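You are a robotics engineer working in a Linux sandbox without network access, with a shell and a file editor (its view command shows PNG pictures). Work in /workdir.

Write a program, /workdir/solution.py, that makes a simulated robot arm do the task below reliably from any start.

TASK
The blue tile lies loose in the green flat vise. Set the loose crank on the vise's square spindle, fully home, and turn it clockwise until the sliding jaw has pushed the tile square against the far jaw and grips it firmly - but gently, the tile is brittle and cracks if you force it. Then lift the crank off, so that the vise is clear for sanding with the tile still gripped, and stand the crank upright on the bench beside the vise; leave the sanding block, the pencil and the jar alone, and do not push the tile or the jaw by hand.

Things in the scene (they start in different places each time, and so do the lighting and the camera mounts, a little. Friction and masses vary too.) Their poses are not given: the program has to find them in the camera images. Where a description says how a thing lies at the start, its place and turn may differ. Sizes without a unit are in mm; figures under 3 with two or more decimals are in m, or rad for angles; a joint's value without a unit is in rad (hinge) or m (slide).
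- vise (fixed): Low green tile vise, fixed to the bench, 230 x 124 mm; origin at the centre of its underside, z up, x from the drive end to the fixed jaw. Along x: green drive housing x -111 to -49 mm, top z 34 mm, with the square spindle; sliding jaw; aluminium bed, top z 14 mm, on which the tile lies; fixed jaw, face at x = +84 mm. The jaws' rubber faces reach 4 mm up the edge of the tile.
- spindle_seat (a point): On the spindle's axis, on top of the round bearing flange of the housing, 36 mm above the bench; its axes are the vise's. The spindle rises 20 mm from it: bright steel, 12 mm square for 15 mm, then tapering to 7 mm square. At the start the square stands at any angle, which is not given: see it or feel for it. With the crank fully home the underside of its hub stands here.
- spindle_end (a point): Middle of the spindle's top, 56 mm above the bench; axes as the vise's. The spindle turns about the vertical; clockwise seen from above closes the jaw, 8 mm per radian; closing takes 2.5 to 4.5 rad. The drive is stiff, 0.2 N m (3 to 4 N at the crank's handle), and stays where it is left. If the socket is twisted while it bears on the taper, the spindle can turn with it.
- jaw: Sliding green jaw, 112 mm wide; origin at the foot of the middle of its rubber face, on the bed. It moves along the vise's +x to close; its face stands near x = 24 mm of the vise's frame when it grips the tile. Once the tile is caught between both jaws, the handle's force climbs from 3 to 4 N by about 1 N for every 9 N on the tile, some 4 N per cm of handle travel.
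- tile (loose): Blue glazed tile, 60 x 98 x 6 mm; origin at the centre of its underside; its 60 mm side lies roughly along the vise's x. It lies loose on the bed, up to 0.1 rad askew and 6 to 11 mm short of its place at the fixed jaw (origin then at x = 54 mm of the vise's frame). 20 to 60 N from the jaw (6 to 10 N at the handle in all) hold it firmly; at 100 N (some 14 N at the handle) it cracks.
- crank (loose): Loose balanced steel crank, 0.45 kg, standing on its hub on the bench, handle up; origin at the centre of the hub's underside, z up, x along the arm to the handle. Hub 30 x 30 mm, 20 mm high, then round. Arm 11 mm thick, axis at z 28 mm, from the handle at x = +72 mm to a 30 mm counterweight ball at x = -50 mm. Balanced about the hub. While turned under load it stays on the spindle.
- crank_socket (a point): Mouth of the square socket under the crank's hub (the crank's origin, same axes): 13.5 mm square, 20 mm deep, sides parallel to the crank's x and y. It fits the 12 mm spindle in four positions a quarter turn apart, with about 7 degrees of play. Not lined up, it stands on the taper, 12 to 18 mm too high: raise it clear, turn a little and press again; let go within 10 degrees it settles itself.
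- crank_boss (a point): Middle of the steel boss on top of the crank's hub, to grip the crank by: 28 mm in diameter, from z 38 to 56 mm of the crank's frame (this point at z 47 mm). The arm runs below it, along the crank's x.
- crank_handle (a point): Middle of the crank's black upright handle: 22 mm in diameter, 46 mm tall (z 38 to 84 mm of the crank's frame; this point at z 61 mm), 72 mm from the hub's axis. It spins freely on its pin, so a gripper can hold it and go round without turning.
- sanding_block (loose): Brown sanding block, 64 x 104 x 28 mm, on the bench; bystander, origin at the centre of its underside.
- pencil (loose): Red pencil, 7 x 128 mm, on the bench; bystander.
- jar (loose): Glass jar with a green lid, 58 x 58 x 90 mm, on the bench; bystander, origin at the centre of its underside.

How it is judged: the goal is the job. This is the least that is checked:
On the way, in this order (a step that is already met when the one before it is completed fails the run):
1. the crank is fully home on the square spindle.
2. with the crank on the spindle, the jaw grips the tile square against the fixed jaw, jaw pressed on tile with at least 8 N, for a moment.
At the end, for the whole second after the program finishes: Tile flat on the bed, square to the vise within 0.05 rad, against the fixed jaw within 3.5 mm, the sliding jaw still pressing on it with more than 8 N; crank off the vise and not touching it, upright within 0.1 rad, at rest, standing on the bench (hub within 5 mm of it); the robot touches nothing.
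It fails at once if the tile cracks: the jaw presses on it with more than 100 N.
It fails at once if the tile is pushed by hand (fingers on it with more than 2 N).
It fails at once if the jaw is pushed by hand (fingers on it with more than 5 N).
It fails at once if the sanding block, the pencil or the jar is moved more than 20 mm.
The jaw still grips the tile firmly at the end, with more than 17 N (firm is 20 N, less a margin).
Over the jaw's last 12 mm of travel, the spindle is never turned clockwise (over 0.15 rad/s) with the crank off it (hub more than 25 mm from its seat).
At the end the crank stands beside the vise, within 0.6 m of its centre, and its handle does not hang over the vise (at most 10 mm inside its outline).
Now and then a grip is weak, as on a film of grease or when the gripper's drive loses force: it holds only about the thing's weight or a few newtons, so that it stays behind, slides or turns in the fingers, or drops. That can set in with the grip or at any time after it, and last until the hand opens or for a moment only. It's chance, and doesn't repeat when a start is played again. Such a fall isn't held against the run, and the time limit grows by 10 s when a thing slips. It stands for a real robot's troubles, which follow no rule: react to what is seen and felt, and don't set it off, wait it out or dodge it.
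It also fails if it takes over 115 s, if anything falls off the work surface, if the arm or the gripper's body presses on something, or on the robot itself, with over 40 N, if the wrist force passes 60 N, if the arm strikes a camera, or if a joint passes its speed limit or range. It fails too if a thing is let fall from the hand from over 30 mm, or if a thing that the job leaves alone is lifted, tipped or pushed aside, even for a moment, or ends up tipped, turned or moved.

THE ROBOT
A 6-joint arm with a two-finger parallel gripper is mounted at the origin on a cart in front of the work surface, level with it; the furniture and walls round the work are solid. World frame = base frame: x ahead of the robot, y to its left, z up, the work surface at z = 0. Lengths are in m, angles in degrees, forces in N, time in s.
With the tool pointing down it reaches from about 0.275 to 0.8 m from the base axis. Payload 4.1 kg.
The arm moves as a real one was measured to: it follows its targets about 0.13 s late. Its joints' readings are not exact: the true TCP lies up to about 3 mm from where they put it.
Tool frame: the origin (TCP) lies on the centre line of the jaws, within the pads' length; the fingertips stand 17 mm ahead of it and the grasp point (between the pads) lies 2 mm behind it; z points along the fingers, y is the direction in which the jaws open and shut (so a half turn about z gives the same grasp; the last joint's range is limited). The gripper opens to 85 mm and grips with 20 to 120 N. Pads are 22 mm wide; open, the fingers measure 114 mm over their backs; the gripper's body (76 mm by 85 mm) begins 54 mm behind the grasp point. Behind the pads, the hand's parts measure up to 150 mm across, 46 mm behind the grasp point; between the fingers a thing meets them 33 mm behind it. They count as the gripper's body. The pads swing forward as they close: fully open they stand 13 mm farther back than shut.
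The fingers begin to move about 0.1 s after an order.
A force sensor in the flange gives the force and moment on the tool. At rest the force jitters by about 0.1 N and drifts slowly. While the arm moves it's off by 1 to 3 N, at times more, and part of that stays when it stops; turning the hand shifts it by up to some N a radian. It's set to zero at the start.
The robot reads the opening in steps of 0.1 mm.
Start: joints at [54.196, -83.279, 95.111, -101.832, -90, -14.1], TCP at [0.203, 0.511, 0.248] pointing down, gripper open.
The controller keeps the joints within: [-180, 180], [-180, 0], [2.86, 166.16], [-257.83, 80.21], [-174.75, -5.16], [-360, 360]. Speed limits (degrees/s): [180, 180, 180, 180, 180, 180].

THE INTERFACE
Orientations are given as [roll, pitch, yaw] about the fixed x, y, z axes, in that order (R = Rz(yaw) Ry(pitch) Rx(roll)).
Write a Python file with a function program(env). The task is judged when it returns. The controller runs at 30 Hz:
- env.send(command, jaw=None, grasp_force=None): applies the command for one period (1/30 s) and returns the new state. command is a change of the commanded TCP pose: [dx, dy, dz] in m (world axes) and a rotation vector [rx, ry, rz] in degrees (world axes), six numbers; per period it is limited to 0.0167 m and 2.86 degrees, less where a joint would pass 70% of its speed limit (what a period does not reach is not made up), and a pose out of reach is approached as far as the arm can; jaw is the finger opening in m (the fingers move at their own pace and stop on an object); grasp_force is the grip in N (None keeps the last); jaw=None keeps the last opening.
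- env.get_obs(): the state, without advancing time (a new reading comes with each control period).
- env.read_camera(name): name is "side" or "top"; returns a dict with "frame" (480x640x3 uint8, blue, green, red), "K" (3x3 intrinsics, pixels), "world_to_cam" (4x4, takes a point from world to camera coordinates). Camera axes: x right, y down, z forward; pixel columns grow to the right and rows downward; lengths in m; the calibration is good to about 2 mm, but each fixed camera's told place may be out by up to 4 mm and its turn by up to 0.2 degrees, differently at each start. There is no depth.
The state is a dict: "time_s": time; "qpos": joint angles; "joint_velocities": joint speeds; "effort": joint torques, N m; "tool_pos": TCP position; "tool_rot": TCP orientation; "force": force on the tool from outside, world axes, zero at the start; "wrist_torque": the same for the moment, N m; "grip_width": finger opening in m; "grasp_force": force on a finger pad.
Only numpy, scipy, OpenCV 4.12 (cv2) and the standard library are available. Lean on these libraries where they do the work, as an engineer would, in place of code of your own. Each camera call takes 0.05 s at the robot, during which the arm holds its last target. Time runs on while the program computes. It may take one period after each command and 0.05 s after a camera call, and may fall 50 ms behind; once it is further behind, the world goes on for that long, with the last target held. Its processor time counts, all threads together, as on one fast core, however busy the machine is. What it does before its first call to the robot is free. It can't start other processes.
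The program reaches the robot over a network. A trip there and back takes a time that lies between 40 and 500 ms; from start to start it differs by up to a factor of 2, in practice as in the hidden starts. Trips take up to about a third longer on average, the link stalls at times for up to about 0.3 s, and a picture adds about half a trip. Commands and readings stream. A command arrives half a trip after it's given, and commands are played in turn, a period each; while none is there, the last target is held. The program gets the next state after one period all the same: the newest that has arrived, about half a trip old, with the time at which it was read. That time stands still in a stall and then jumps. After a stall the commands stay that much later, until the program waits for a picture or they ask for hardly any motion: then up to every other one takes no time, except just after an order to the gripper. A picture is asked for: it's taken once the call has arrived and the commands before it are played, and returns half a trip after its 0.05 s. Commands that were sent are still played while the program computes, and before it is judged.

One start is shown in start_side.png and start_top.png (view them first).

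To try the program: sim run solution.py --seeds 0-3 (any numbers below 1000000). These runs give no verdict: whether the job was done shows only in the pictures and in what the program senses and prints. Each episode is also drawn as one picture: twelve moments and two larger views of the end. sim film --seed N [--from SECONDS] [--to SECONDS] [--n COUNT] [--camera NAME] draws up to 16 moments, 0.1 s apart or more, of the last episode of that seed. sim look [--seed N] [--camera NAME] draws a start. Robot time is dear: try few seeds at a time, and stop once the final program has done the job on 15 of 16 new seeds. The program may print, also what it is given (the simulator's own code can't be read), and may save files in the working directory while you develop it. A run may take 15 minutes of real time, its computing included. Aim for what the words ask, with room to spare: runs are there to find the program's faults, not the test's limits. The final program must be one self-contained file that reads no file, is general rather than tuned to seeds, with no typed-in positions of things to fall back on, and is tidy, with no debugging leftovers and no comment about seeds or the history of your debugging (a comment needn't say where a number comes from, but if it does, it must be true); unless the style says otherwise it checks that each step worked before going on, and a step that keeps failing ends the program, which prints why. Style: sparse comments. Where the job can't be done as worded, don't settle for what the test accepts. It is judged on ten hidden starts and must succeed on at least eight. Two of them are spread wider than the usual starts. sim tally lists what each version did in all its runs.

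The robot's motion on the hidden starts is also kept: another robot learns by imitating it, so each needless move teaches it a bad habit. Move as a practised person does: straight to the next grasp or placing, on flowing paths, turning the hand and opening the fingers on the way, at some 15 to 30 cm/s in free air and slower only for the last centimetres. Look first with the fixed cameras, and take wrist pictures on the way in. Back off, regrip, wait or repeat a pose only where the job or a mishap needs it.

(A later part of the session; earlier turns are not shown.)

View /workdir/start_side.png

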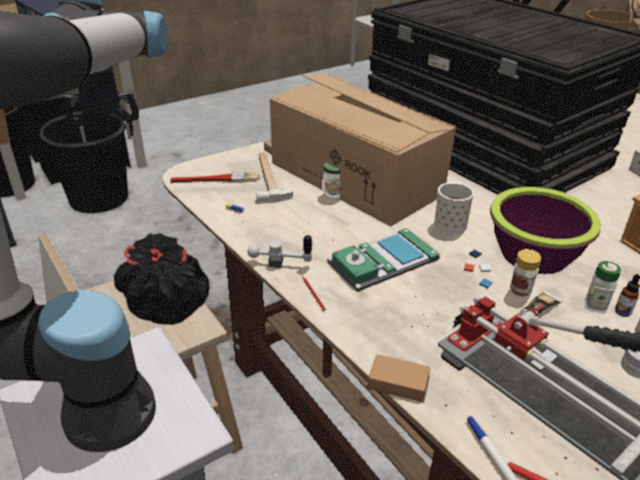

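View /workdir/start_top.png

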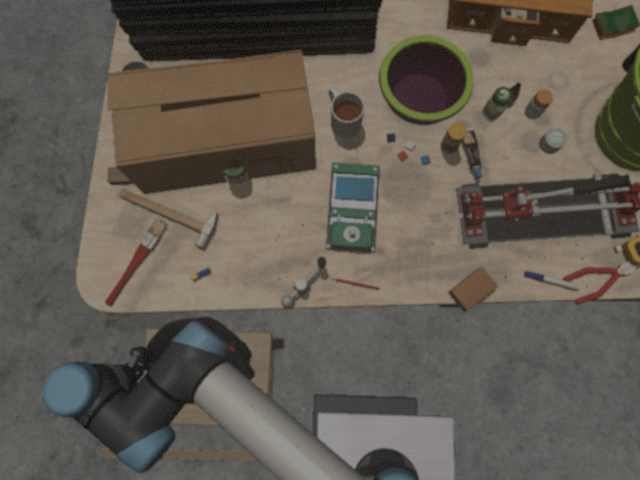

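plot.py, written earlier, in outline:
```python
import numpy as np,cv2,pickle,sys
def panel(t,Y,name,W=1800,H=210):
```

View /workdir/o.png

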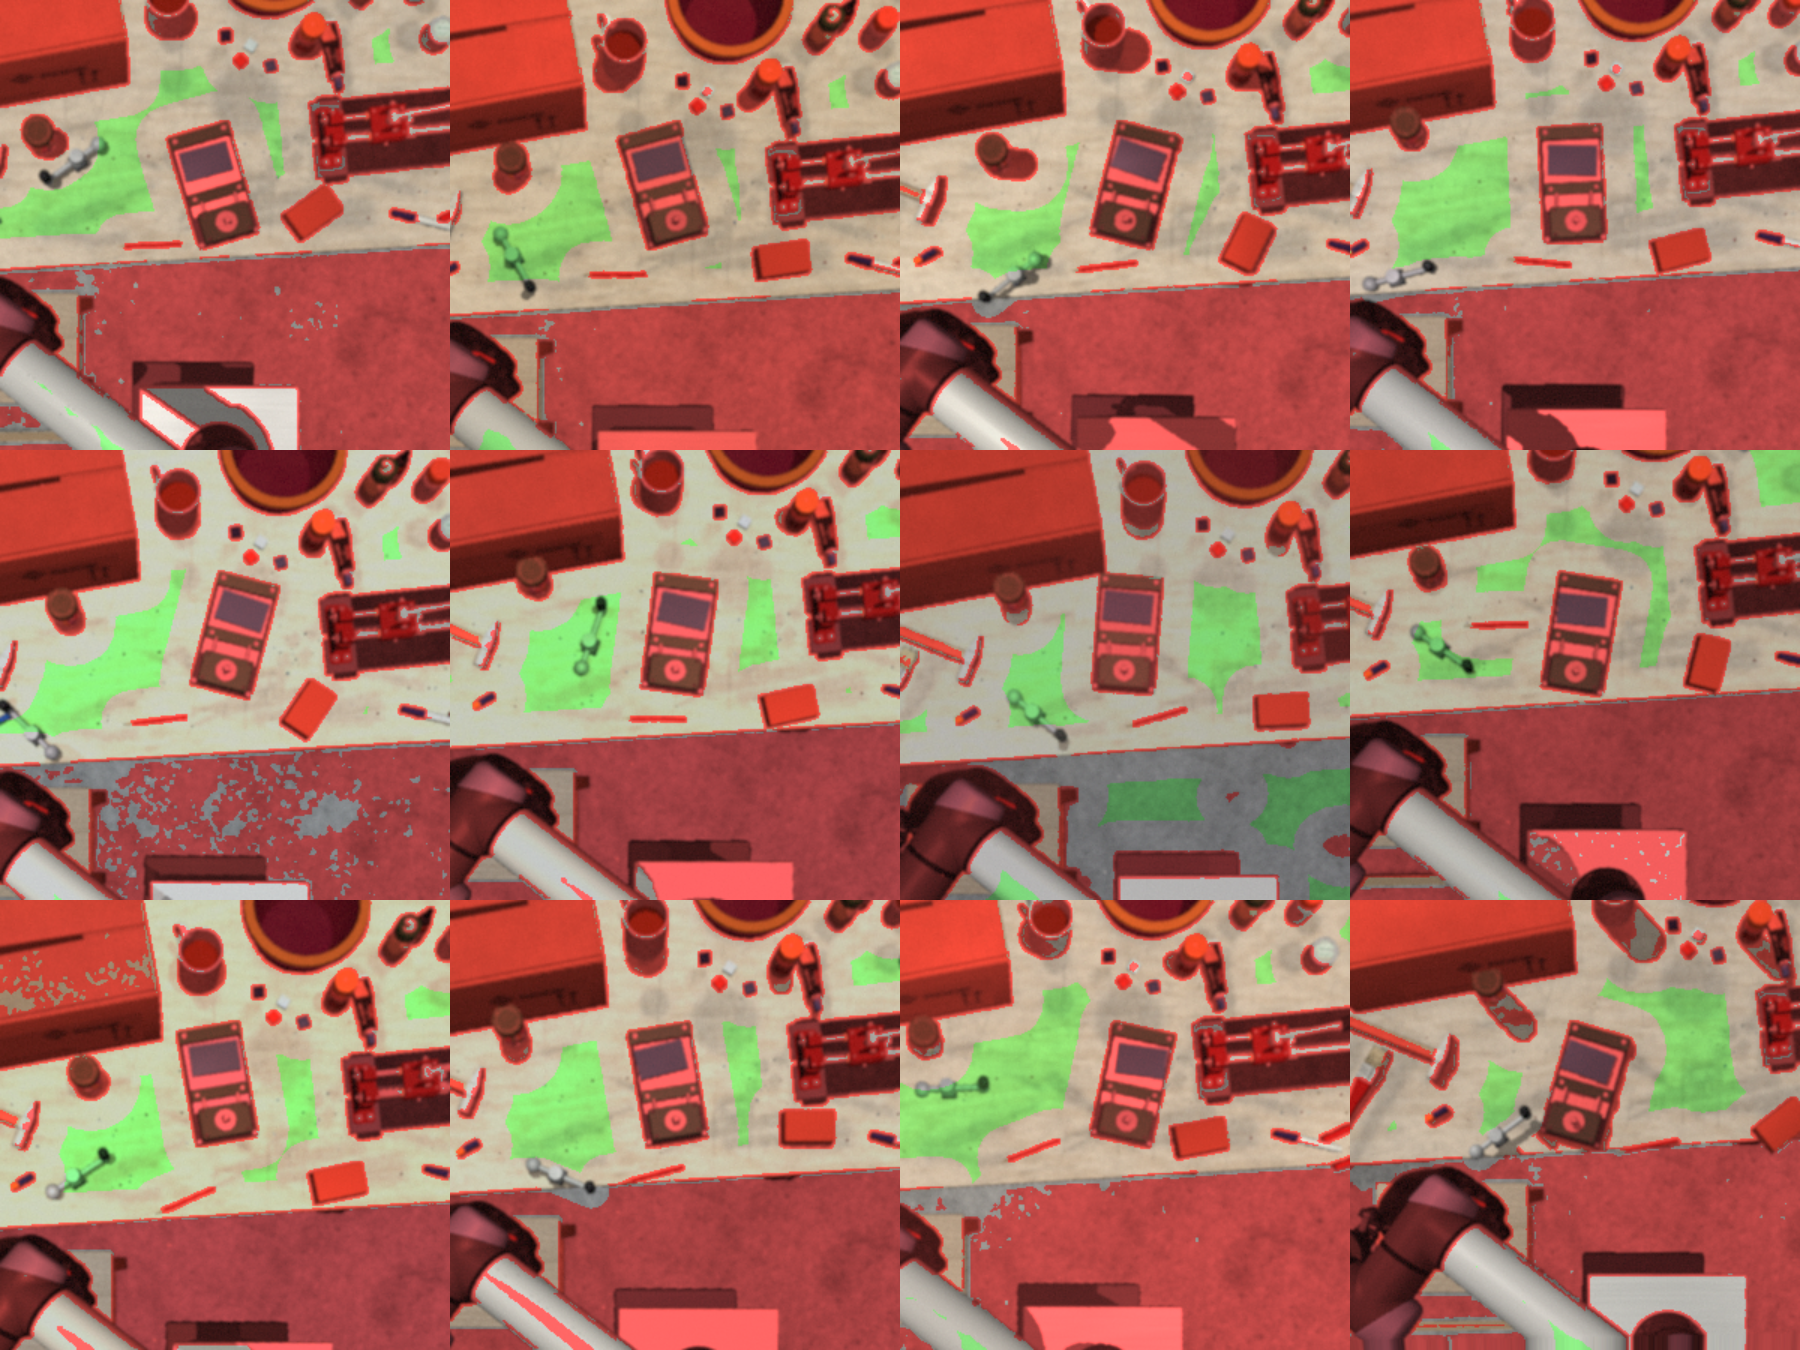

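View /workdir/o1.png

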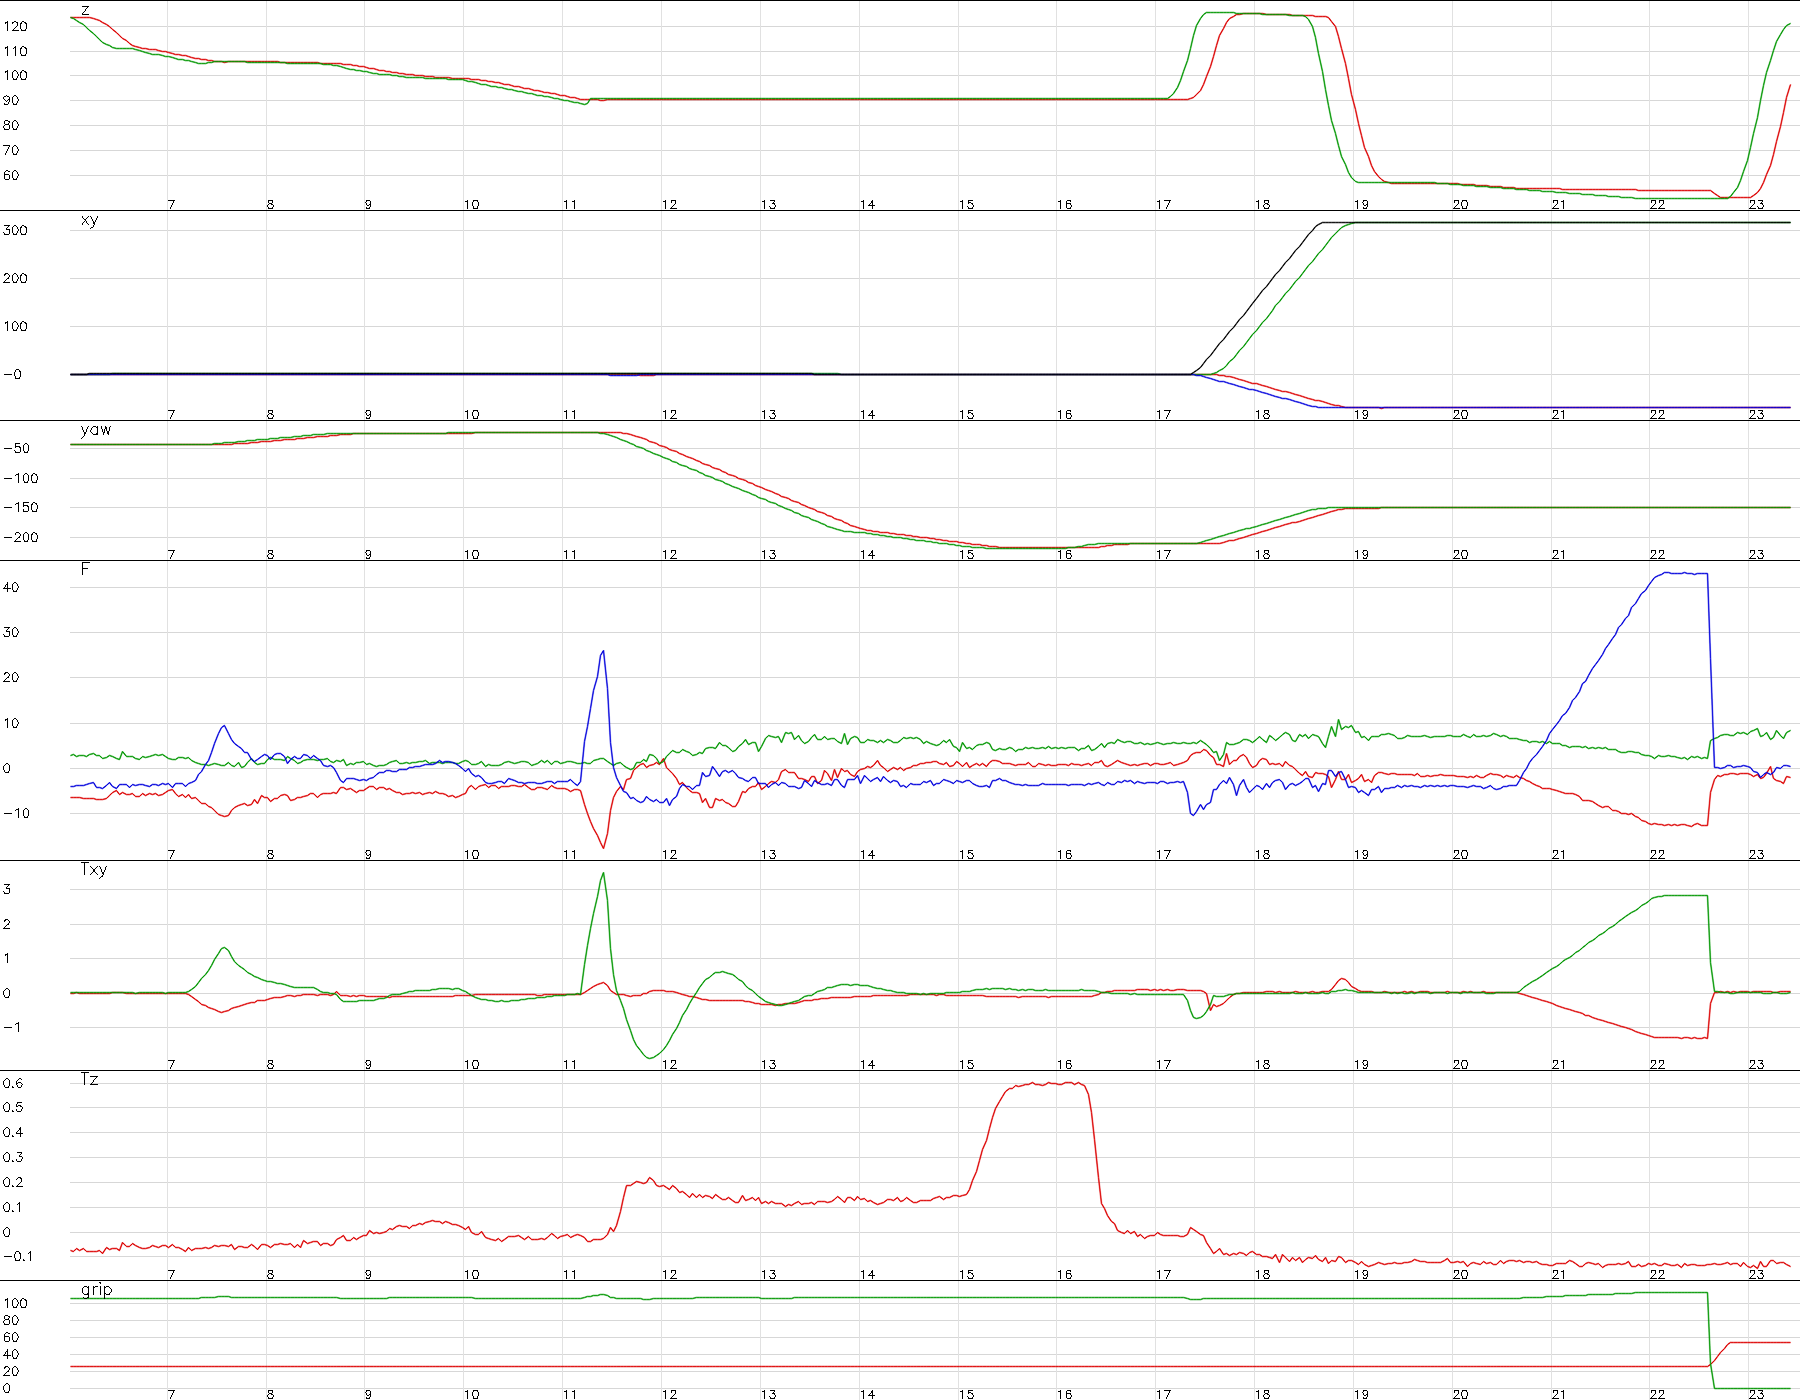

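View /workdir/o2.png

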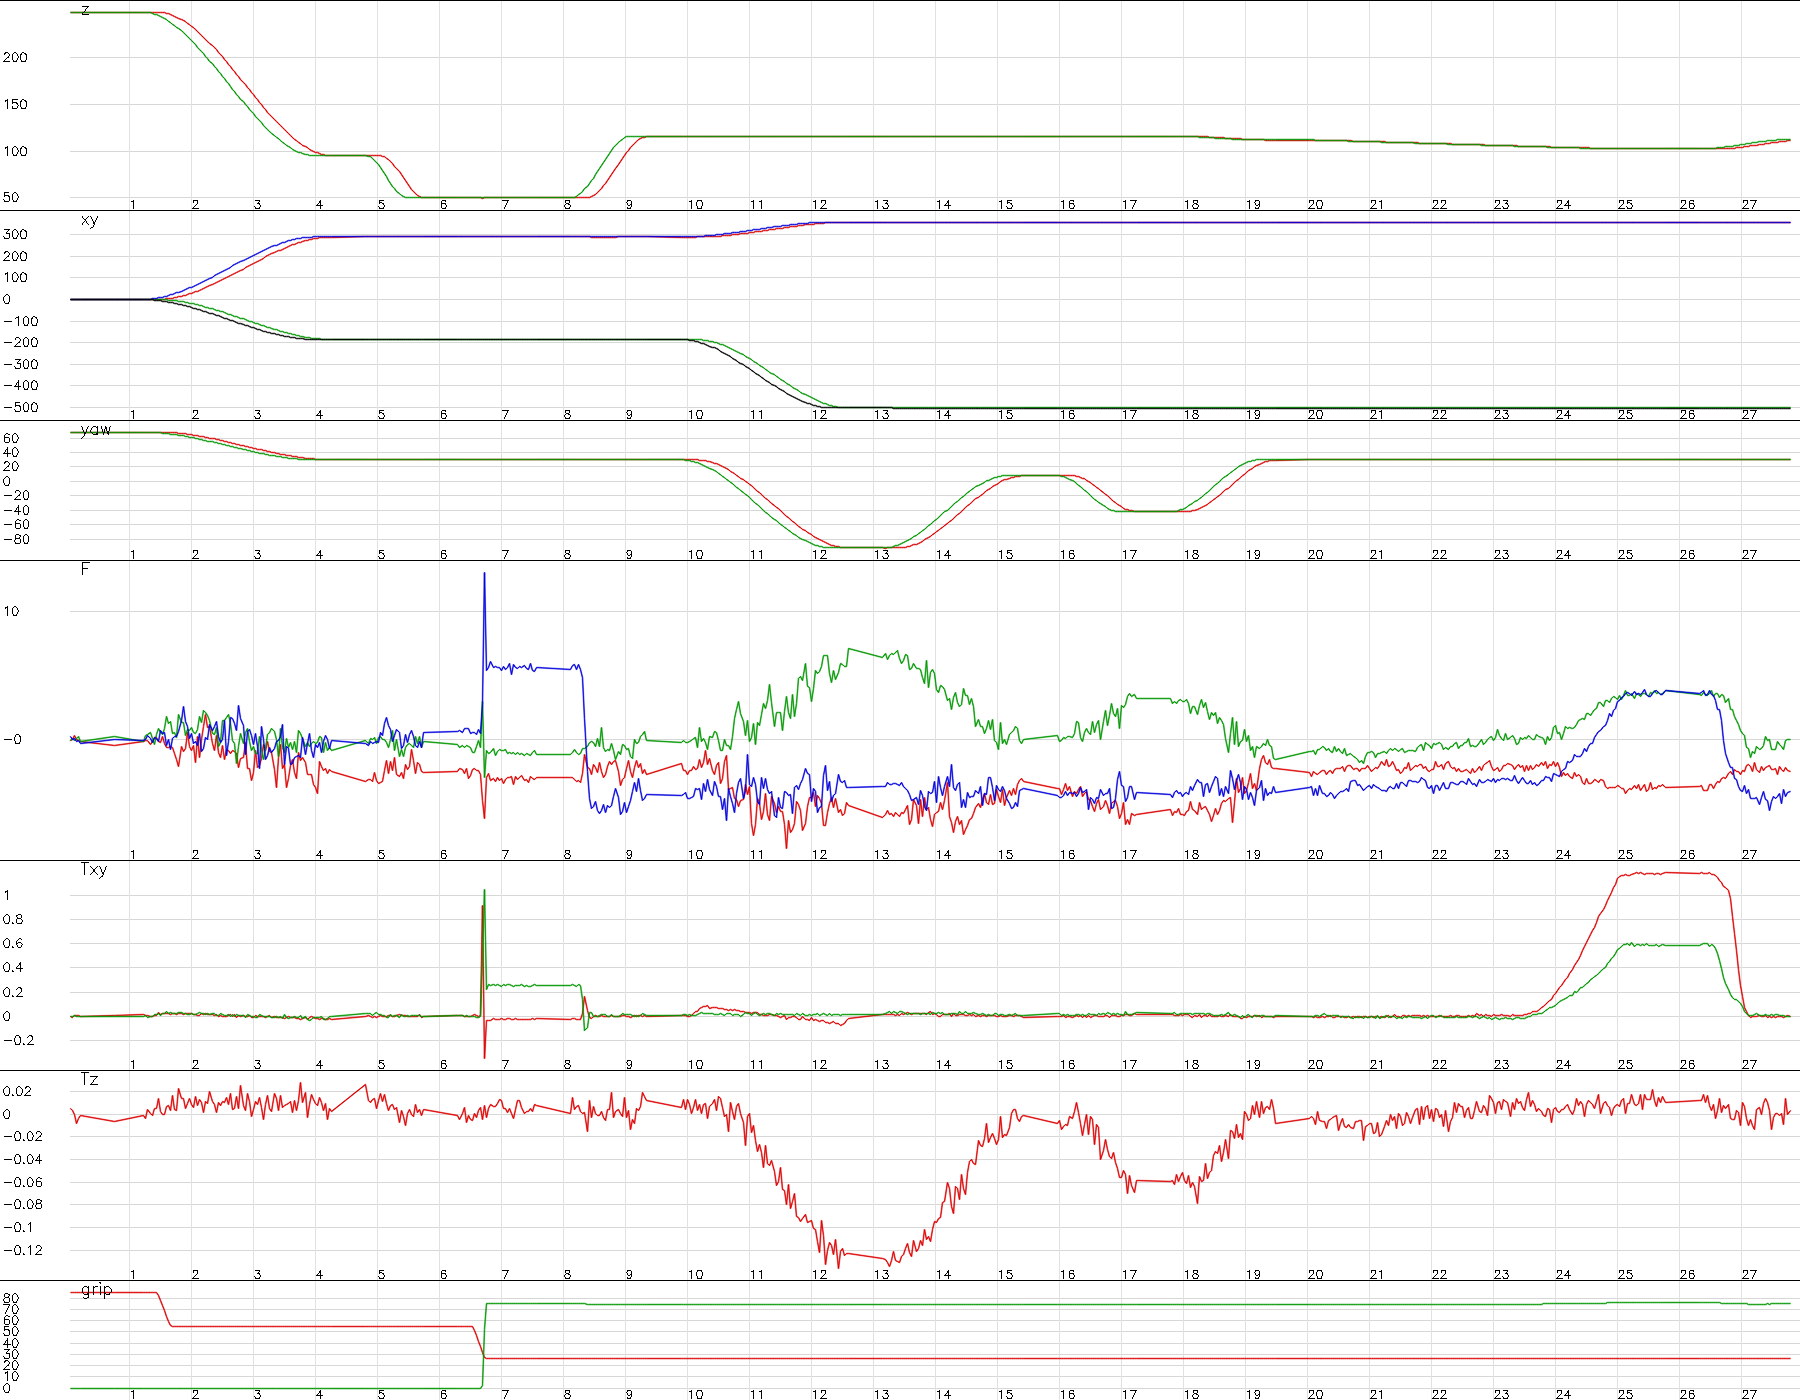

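```bash
cd /workdir; python3 plot.py data/r2.pkl 2 60 o2.png; python3 plot.py data/r3.pkl 2 60 o1.png; sim film --seed 2 --from 3.2 --to 5.5 --n 12; python3 - <<'E'
from plot import *
np.set_printoptions(precision=3,suppress=True)
for i,a,b in((1,14.95,16.7),(3,14.1,16)):
    t,c,p,y,F,T,w,gf=arrays(pickle.load(open(f'data/r{i}.pkl','rb'))[0]);m=(t>a)&(t<b);print(np.c_[t,c[:,3],y,T[:,2]][m][::2])
E
```

View /workdir/o2.png

View /workdir/o1.png

View /workdir/pics/film_18_2.png

```text
picture: /workdir/pics/part_0_2.png
[[  14.983 -213.127 -207.581    0.148]
 [  15.05  -214.511 -209.032    0.147]
 [  15.117 -215.908 -210.464    0.17 ]
 [  15.183 -217.118 -211.883    0.244]
 [  15.25  -217.781 -213.281    0.334]
 [  15.317 -217.887 -214.669    0.415]
 [  15.383 -217.887 -215.966    0.497]
 [  15.45  -217.887 -216.954    0.547]
 [  15.517 -217.887 -217.493    0.579]
 [  15.583 -217.887 -217.716    0.59 ]
 [  15.65  -217.887 -217.801    0.592]
 [  15.717 -217.887 -217.833    0.595]
 [  15.783 -217.887 -217.845    0.594]
 [  15.85  -217.887 -217.849    0.59 ]
 [  15.917 -217.887 -217.851    0.603]
 [  15.983 -217.887 -217.851    0.6  ]
 [  16.05  -217.887 -217.851    0.594]
 [  16.117 -217.671 -217.851    0.605]
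 [  16.183 -216.587 -217.851    0.596]
 [  16.25  -214.637 -217.851    0.593]
 [  16.317 -212.546 -217.741    0.554]
 [  16.383 -211.229 -217.163    0.375]
 [  16.45  -210.887 -215.896    0.114]
 [  16.517 -210.887 -214.154    0.067]
 [  16.583 -210.887 -212.565    0.034]
 [  16.65  -210.887 -211.57    -0.002]]
[[ 14.133 -45.216 -39.275   0.197]
 [ 14.2   -46.581 -40.649   0.213]
 [ 14.267 -47.939 -42.011   0.199]
 [ 14.333 -49.335 -43.363   0.213]
 [ 14.4   -50.715 -44.715   0.263]
 [ 14.467 -51.696 -46.068   0.357]
 [ 14.533 -51.879 -47.428   0.437]
 [ 14.6   -51.879 -48.802   0.517]
 [ 14.667 -51.879 -50.113   0.585]
 [ 14.733 -51.879 -51.075   0.629]
 [ 14.8   -51.879 -51.543   0.642]
 [ 14.867 -51.879 -51.73    0.659]
 [ 14.933 -51.879 -51.8     0.656]
 [ 15.    -51.879 -51.827   0.64 ]
 [ 15.067 -51.879 -51.837   0.638]
 [ 15.133 -51.879 -51.841   0.639]
 [ 15.2   -51.879 -51.842   0.64 ]
 [ 15.267 -51.879 -51.843   0.64 ]
 [ 15.333 -51.879 -51.843   0.63 ]
 [ 15.4   -51.229 -51.843   0.636]
 [ 15.467 -49.712 -51.843   0.638]
 [ 15.533 -47.489 -51.843   0.631]
 [ 15.6   -45.78  -51.731   0.595]
 [ 15.667 -44.879 -51.154   0.425]
 [ 15.733 -44.879 -49.89    0.216]
 [ 15.8   -44.879 -48.149   0.158]
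 [ 15.867 -44.879 -46.565   0.094]
 [ 15.933 -44.879 -45.573   0.07 ]]
```

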